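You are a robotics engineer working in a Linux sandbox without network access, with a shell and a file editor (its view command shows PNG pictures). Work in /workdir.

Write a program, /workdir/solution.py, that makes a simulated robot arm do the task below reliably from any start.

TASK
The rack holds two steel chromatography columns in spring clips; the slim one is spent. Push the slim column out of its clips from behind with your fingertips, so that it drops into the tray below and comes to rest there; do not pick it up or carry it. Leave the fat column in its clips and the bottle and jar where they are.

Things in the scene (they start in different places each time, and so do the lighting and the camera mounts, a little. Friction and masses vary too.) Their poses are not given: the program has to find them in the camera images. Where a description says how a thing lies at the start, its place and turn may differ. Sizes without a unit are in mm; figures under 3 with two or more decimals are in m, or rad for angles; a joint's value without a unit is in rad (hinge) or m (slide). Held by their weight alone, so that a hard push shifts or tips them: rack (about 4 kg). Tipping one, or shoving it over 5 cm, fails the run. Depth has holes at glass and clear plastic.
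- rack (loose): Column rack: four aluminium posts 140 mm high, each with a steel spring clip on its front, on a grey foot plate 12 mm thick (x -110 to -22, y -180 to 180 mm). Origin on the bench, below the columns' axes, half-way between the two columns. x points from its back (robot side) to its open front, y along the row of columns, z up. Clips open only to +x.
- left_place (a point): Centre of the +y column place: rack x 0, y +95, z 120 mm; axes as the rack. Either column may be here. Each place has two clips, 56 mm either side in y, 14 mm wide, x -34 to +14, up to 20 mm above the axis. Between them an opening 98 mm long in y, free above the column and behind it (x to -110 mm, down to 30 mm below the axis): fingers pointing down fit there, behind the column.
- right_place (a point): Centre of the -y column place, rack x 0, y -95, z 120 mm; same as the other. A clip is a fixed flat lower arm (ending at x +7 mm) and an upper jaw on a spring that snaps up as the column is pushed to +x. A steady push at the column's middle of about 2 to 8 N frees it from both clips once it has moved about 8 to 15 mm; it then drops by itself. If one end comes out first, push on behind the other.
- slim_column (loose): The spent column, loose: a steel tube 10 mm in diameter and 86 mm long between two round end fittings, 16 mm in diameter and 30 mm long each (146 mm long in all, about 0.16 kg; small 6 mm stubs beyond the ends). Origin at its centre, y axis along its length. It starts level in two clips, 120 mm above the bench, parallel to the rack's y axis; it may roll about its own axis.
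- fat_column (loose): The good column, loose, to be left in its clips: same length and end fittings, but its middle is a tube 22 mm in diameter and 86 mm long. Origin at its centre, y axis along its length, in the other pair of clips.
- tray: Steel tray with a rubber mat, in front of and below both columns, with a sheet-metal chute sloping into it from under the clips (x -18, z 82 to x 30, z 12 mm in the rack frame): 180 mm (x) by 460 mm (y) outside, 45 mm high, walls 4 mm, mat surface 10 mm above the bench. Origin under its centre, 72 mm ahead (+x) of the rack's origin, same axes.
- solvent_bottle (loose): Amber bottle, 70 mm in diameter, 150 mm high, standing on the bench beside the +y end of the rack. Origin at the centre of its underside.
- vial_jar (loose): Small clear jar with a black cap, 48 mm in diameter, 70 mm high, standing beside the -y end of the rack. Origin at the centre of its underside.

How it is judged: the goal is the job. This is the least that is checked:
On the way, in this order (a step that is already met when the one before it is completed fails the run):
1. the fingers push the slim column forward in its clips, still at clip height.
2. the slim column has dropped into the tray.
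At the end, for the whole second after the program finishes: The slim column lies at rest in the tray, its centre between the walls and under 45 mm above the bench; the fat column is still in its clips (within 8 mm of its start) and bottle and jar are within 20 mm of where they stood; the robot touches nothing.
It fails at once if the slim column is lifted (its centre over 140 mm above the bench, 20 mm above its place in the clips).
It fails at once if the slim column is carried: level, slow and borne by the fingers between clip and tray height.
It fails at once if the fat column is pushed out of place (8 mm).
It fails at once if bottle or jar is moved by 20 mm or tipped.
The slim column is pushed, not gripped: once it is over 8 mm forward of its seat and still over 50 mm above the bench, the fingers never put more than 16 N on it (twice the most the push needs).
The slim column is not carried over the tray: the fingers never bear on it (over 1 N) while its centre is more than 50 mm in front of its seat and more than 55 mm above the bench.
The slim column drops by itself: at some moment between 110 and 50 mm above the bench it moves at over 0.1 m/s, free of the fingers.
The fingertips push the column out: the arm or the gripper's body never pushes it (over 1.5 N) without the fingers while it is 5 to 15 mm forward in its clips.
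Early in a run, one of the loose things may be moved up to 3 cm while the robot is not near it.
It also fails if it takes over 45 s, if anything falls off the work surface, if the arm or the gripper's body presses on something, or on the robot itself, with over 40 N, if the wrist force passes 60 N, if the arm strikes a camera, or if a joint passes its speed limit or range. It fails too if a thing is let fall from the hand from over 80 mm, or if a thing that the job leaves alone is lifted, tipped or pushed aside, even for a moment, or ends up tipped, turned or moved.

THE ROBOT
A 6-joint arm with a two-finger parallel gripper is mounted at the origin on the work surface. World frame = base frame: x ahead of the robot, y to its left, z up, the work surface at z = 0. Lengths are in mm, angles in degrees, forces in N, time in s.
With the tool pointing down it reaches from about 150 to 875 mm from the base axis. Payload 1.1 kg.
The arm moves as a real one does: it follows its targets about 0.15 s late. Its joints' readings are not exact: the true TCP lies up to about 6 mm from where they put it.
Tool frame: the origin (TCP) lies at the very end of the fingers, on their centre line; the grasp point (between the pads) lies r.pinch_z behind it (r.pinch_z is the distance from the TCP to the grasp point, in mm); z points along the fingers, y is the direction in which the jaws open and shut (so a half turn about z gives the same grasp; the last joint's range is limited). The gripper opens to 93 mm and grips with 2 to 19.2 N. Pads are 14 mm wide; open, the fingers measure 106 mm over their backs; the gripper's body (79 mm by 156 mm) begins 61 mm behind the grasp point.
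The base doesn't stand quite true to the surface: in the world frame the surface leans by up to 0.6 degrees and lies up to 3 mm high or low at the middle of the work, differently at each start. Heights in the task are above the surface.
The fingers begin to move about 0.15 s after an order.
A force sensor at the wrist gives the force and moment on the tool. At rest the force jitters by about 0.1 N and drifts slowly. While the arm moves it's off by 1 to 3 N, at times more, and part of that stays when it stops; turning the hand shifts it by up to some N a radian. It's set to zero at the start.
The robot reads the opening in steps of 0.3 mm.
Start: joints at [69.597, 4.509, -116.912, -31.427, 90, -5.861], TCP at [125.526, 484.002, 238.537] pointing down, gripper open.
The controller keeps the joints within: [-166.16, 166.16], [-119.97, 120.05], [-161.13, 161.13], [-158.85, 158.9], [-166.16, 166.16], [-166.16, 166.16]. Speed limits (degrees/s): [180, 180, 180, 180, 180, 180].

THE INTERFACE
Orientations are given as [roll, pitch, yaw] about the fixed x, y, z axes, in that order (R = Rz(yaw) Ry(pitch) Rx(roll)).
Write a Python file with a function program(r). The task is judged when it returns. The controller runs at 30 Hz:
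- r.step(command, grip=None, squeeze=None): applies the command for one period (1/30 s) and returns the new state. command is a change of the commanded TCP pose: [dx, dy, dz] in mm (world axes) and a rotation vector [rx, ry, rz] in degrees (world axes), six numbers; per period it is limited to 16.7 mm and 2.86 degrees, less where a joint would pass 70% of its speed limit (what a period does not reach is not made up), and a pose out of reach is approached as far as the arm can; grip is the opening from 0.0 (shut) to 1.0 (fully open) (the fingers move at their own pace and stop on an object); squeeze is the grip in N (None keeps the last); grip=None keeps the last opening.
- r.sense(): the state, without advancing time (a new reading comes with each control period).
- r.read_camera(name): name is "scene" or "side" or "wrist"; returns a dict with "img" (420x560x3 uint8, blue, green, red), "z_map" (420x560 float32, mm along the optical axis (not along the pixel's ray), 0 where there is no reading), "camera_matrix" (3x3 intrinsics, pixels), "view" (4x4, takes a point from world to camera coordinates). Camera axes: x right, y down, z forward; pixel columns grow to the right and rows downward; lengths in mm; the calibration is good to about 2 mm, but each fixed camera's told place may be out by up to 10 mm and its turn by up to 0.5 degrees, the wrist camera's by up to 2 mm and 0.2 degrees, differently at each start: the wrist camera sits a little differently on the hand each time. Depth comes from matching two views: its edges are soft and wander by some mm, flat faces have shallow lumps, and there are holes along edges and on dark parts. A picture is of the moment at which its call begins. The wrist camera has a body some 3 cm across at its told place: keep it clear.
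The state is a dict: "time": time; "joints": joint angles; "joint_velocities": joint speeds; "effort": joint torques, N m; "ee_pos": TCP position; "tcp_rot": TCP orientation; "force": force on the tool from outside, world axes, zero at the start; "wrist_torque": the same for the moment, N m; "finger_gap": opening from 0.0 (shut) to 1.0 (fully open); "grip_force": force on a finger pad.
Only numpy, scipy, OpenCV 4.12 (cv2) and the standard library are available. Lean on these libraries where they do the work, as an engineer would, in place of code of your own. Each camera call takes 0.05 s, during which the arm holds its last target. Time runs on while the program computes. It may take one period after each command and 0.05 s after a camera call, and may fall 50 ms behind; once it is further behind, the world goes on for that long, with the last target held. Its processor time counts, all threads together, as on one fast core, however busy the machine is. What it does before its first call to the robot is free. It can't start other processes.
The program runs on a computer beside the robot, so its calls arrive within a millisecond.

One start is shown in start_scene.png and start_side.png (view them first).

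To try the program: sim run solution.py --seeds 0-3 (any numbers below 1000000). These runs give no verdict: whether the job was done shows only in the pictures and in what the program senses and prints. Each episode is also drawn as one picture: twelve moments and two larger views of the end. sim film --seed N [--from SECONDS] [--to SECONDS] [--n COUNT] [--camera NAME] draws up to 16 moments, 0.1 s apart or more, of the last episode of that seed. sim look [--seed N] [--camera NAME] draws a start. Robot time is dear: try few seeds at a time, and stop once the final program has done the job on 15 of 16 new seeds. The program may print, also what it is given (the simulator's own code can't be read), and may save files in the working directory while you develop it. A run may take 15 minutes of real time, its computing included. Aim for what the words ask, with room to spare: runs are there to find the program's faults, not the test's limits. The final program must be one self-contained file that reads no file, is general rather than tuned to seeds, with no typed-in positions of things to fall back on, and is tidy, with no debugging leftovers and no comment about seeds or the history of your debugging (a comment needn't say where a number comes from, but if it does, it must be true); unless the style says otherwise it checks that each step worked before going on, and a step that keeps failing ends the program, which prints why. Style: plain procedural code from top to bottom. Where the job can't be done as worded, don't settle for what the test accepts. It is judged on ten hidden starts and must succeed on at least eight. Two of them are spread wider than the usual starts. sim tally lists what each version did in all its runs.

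View /workdir/start_scene.png

View /workdir/start_side.png

```bash
cd /workdir; ls -la; sim --help; sim run --help; sim look --help; nproc
```

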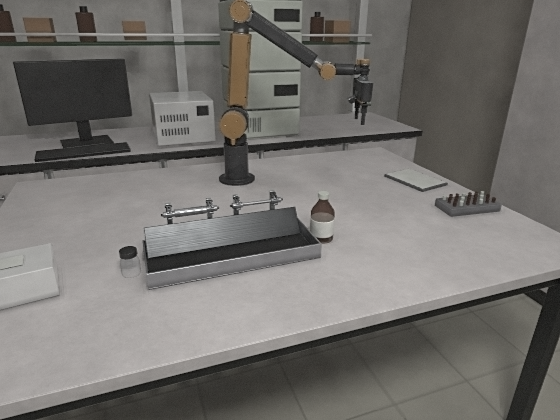

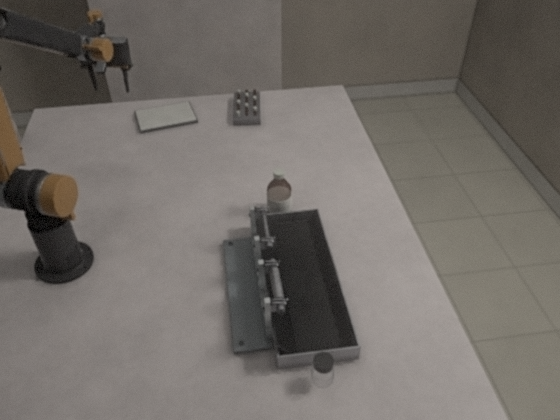

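```text
total 580
drwxr-xr-x  3 agent agent   4096 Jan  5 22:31 .
drwxr-xr-x 23 root  root    4096 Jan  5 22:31 ..
drwxr-xr-x  2 agent agent   4096 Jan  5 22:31 pics
-rw-r--r--  1 agent agent 292990 Jan  1  1970 start_scene.png
-rw-r--r--  1 agent agent 286473 Jan  1  1970 start_side.png
usage: sim [-h] {run,look,film,tally} ...

positional arguments:
  {run,look,film,tally}

options:
  -h, --help            show this help message and exit
usage: sim run [-h] [--seeds SEEDS] [--film] program

positional arguments:
  program

options:
  -h, --help     show this help message and exit
  --seeds SEEDS
  --film
usage: sim look [-h] [--seed SEED] [--camera CAMERA]

options:
  -h, --help       show this help message and exit
  --seed SEED
  --camera CAMERA
4
```

```bash
cd /workdir; mkdir -p data; cat > probe.py <<'E'
import numpy as np, pickle, time
def program(r):
    np.set_printoptions(precision=3, suppress=True)
    s=r.sense(); print(s, r.pinch_z)
    d={n:r.read_camera(n) for n in ("scene","side","wrist")}
    for n in d: print(n, d[n]["camera_matrix"], np.linalg.inv(d[n]["view"]))
    d["s"]=s
    pickle.dump(d,open("data/p_%d.pkl"%int(abs(d["scene"]["view"][0,3])*1000),"wb"))
E
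sim run probe.py --seeds 0-3; ls -lt data pics
```

```text
seed 0: ran (1.45 s)
  peaks (forces smoothed over 0.04 s; joint_speed as a share of its limit): {'wrist_N': 0.01, 'joint_speed': 0.0}
  printed:
    {'time': 0.0, 'joints': array([  69.597,    4.541, -116.98 ,  -31.377,   90.   ,   -5.862]), 'joint_velocities': array([ 0.055, -0.028, -0.068, -0.038, -0.098,  0.001]), 'effort': array([ -0.004, -10.017,   8.436,  -1.657,  -0.004,   0.003]), 'ee_pos': array([125.301, 483.395, 237.578]), 'tcp_rot': array([-179.985,    0.144,   75.459]), 'force': array([0., 0., 0.]), 'wrist_torque': array([-0.   , -0.001,  0.   ]), 'grip_force': 0.0, 'finger_gap': 0.9998603951890035} 11.5
    scene [[413.663   0.    283.318]
     [  0.    413.663 205.444]
     [  0.      0.      1.   ]] [[   0.353    0.416   -0.838 1557.923]
     [   0.936   -0.146    0.321 -385.29 ]
     [   0.012   -0.897   -0.441  634.227]
     [   0.       0.       0.       1.   ]]
    side [[521.774   0.    273.698]
     [  0.    521.774 214.166]
     [  0.      0.      1.   ]] [[    0.995    -0.064     0.079   445.689]
     [   -0.102    -0.647     0.756 -1030.986]
     [    0.003    -0.76     -0.65    976.573]
     [    0.        0.        0.        1.   ]]
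    wrist [[381.57    0.    281.928]
     [  0.    381.57  208.558]
     [  0.      0.      1.   ]] [[  0.968  -0.24   -0.074 150.099]
     [ -0.251  -0.924  -0.287 556.93 ]
     [  0.      0.297  -0.955 378.871]
     [  0.      0.      0.      1.   ]]
seed 1: ran (1.45 s)
  peaks (forces smoothed over 0.04 s; joint_speed as a share of its limit): {'wrist_N': 0.01, 'joint_speed': 0.0}
  printed:
    {'time': 0.0, 'joints': array([  69.598,    4.541, -116.914,  -31.377,   90.001,   -5.861]), 'joint_velocities': array([-0.025,  0.016, -0.083, -0.023,  0.093,  0.102]), 'effort': array([-0.08 , -9.92 ,  9.511, -1.663,  0.   ,  0.007]), 'ee_pos': array([125.454, 483.823, 238.113]), 'tcp_rot': array([-179.991,    0.078,   75.459]), 'force': array([0., 0., 0.]), 'wrist_torque': array([0.007, 0.004, 0.002]), 'grip_force': 0.0, 'finger_gap': 0.9998603951890035} 11.5
    scene [[413.663   0.    283.318]
     [  0.    413.663 205.444]
     [  0.      0.      1.   ]] [[   0.371    0.386   -0.844 1567.615]
     [   0.928   -0.149    0.34  -403.934]
     [   0.005   -0.91    -0.414  584.875]
     [   0.       0.       0.       1.   ]]
    side [[521.774   0.    273.698]
     [  0.    521.774 214.166]
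     [  0.      0.      1.   ]] [[    0.991    -0.107     0.075   453.092]
     [   -0.127    -0.657     0.743 -1010.736]
     [   -0.031    -0.746    -0.665   996.815]
     [    0.        0.        0.        1.   ]]
    wrist [[381.57    0.    281.928]
     [  0.    381.57  208.558]
     [  0.      0.      1.   ]] [[  0.968  -0.24   -0.074 150.198]
     [ -0.251  -0.925  -0.286 557.211]
     [  0.      0.295  -0.955 379.51 ]
     [  0.      0.      0.      1.   ]]
seed 2: ran (1.45 s)
  peaks (forces smoothed over 0.04 s; joint_speed as a share of its limit): {'wrist_N': 0.02, 'joint_speed': 0.0}
  printed:
    {'time': 0.0, 'joints': array([  69.598,    4.541, -116.914,  -31.377,   90.   ,   -5.861]), 'joint_velocities': array([-0.018, -0.036,  0.076,  0.024,  0.052, -0.065]), 'effort': array([  0.014, -10.065,   9.454,  -1.657,  -0.003,  -0.005]), 'ee_pos': array([125.457, 483.824, 238.111]), 'tcp_rot': array([-179.992,    0.078,   75.459]), 'force': array([0., 0., 0.]), 'wrist_torque': array([-0.   ,  0.001,  0.001]), 'grip_force': 0.0, 'finger_gap': 0.9998603951890035} 11.5
    scene [[413.663   0.    283.318]
     [  0.    413.663 205.444]
     [  0.      0.      1.   ]] [[   0.344    0.408   -0.846 1574.155]
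     [   0.939   -0.162    0.304 -375.247]
     [  -0.013   -0.899   -0.439  613.363]
     [   0.       0.       0.       1.   ]]
    side [[521.774   0.    273.698]
     [  0.    521.774 214.166]
     [  0.      0.      1.   ]] [[    0.993    -0.071     0.097   441.219]
     [   -0.119    -0.668     0.734 -1012.782]
     [    0.013    -0.741    -0.672  1010.698]
     [    0.        0.        0.        1.   ]]
    wrist [[381.57    0.    281.928]
     [  0.    381.57  208.558]
     [  0.      0.      1.   ]] [[  0.968  -0.24   -0.074 150.2  ]
     [ -0.251  -0.925  -0.286 557.208]
     [  0.      0.295  -0.955 379.509]
     [  0.      0.      0.      1.   ]]
seed 3: ran (1.45 s)
  peaks (forces smoothed over 0.04 s; joint_speed as a share of its limit): {'wrist_N': 0.01, 'joint_speed': 0.0}
  printed:
    {'time': 0.0, 'joints': array([  69.597,    4.541, -116.914,  -31.377,   90.   ,   -5.861]), 'joint_velocities': array([-0.048,  0.05 ,  0.033,  0.045, -0.   , -0.059]), 'effort': array([  0.096, -10.064,   9.457,  -1.649,   0.006,  -0.001]), 'ee_pos': array([125.46 , 483.822, 238.11 ]), 'tcp_rot': array([-179.992,    0.078,   75.458]), 'force': array([0., 0., 0.]), 'wrist_torque': array([-0.005,  0.001,  0.004]), 'grip_force': 0.0, 'finger_gap': 0.9998603951890035} 11.5
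    scene [[413.663   0.    283.318]
     [  0.    413.663 205.444]
     [  0.      0.      1.   ]] [[   0.349    0.423   -0.836 1570.206]
     [   0.937   -0.158    0.311 -388.696]
     [  -0.001   -0.892   -0.452  623.955]
     [   0.       0.       0.       1.   ]]
    side [[521.774   0.    273.698]
     [  0.    521.774 214.166]
     [  0.      0.      1.   ]] [[    0.993    -0.061     0.098   415.26 ]
     [   -0.114    -0.659     0.744 -1000.663]
     [    0.019    -0.75     -0.661   975.697]
     [    0.        0.        0.        1.   ]]
    wrist [[381.57    0.    281.928]
     [  0.    381.57  208.558]
     [  0.      0.      1.   ]] [[  0.968  -0.24   -0.074 150.206]
     [ -0.251  -0.925  -0.286 557.209]
     [  0.      0.295  -0.955 379.507]
     [  0.      0.      0.      1.   ]]
4 run
data:
total 19312
-rw-r--r-- 1 agent agent 4941151 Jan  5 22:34 p_181546.pkl
-rw-r--r-- 1 agent agent 4941151 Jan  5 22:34 p_183036.pkl
-rw-r--r-- 1 agent agent 4941151 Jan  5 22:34 p_196497.pkl
-rw-r--r-- 1 agent agent 4941151 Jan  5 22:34 p_210151.pkl

pics:
total 0
```

```bash
cd /workdir; cat > viz.py <<'E'
import numpy as np, cv2, pickle, glob
def cloud(c):
    z=c["z_map"]; K=c["camera_matrix"]; v,u=np.nonzero(z>0); d=z[v,u]
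    p=np.c_[(u-K[0,2])/K[0,0]*d,(v-K[1,2])/K[1,1]*d,d]; T=np.linalg.inv(c["view"])
    return p@T[:3,:3].T+T[:3,3], c["img"][v,u]
def top(P,x0=100,x1=900,y0=-500,y1=500,res=2,zm=170):
    H=np.full((int((x1-x0)/res),int((y1-y0)/res)),-50.)
    m=(P[:,0]>x0)&(P[:,0]<x1)&(P[:,1]>y0)&(P[:,1]<y1)&(P[:,2]<200); Q=P[m]
    np.maximum.at(H,(((Q[:,0]-x0)/res).astype(int),((Q[:,1]-y0)/res).astype(int)),Q[:,2])
    im=cv2.applyColorMap(np.clip((H+10)/zm*255,0,255).astype(np.uint8),cv2.COLORMAP_TURBO); im[H==-50]=0
    return im
if __name__=="__main__":
    rows=[]
    for f in sorted(glob.glob("data/p_*")):
        d=pickle.load(open(f,"rb")); rows.append(np.vstack([top(cloud(d[n])[0]) for n in("scene","side")]+[cv2.resize(d["wrist"]["img"],(500,375))]))
    cv2.imwrite("pics/v.png",np.hstack(rows))
E
python3 viz.py
```

View /workdir/pics/v.png

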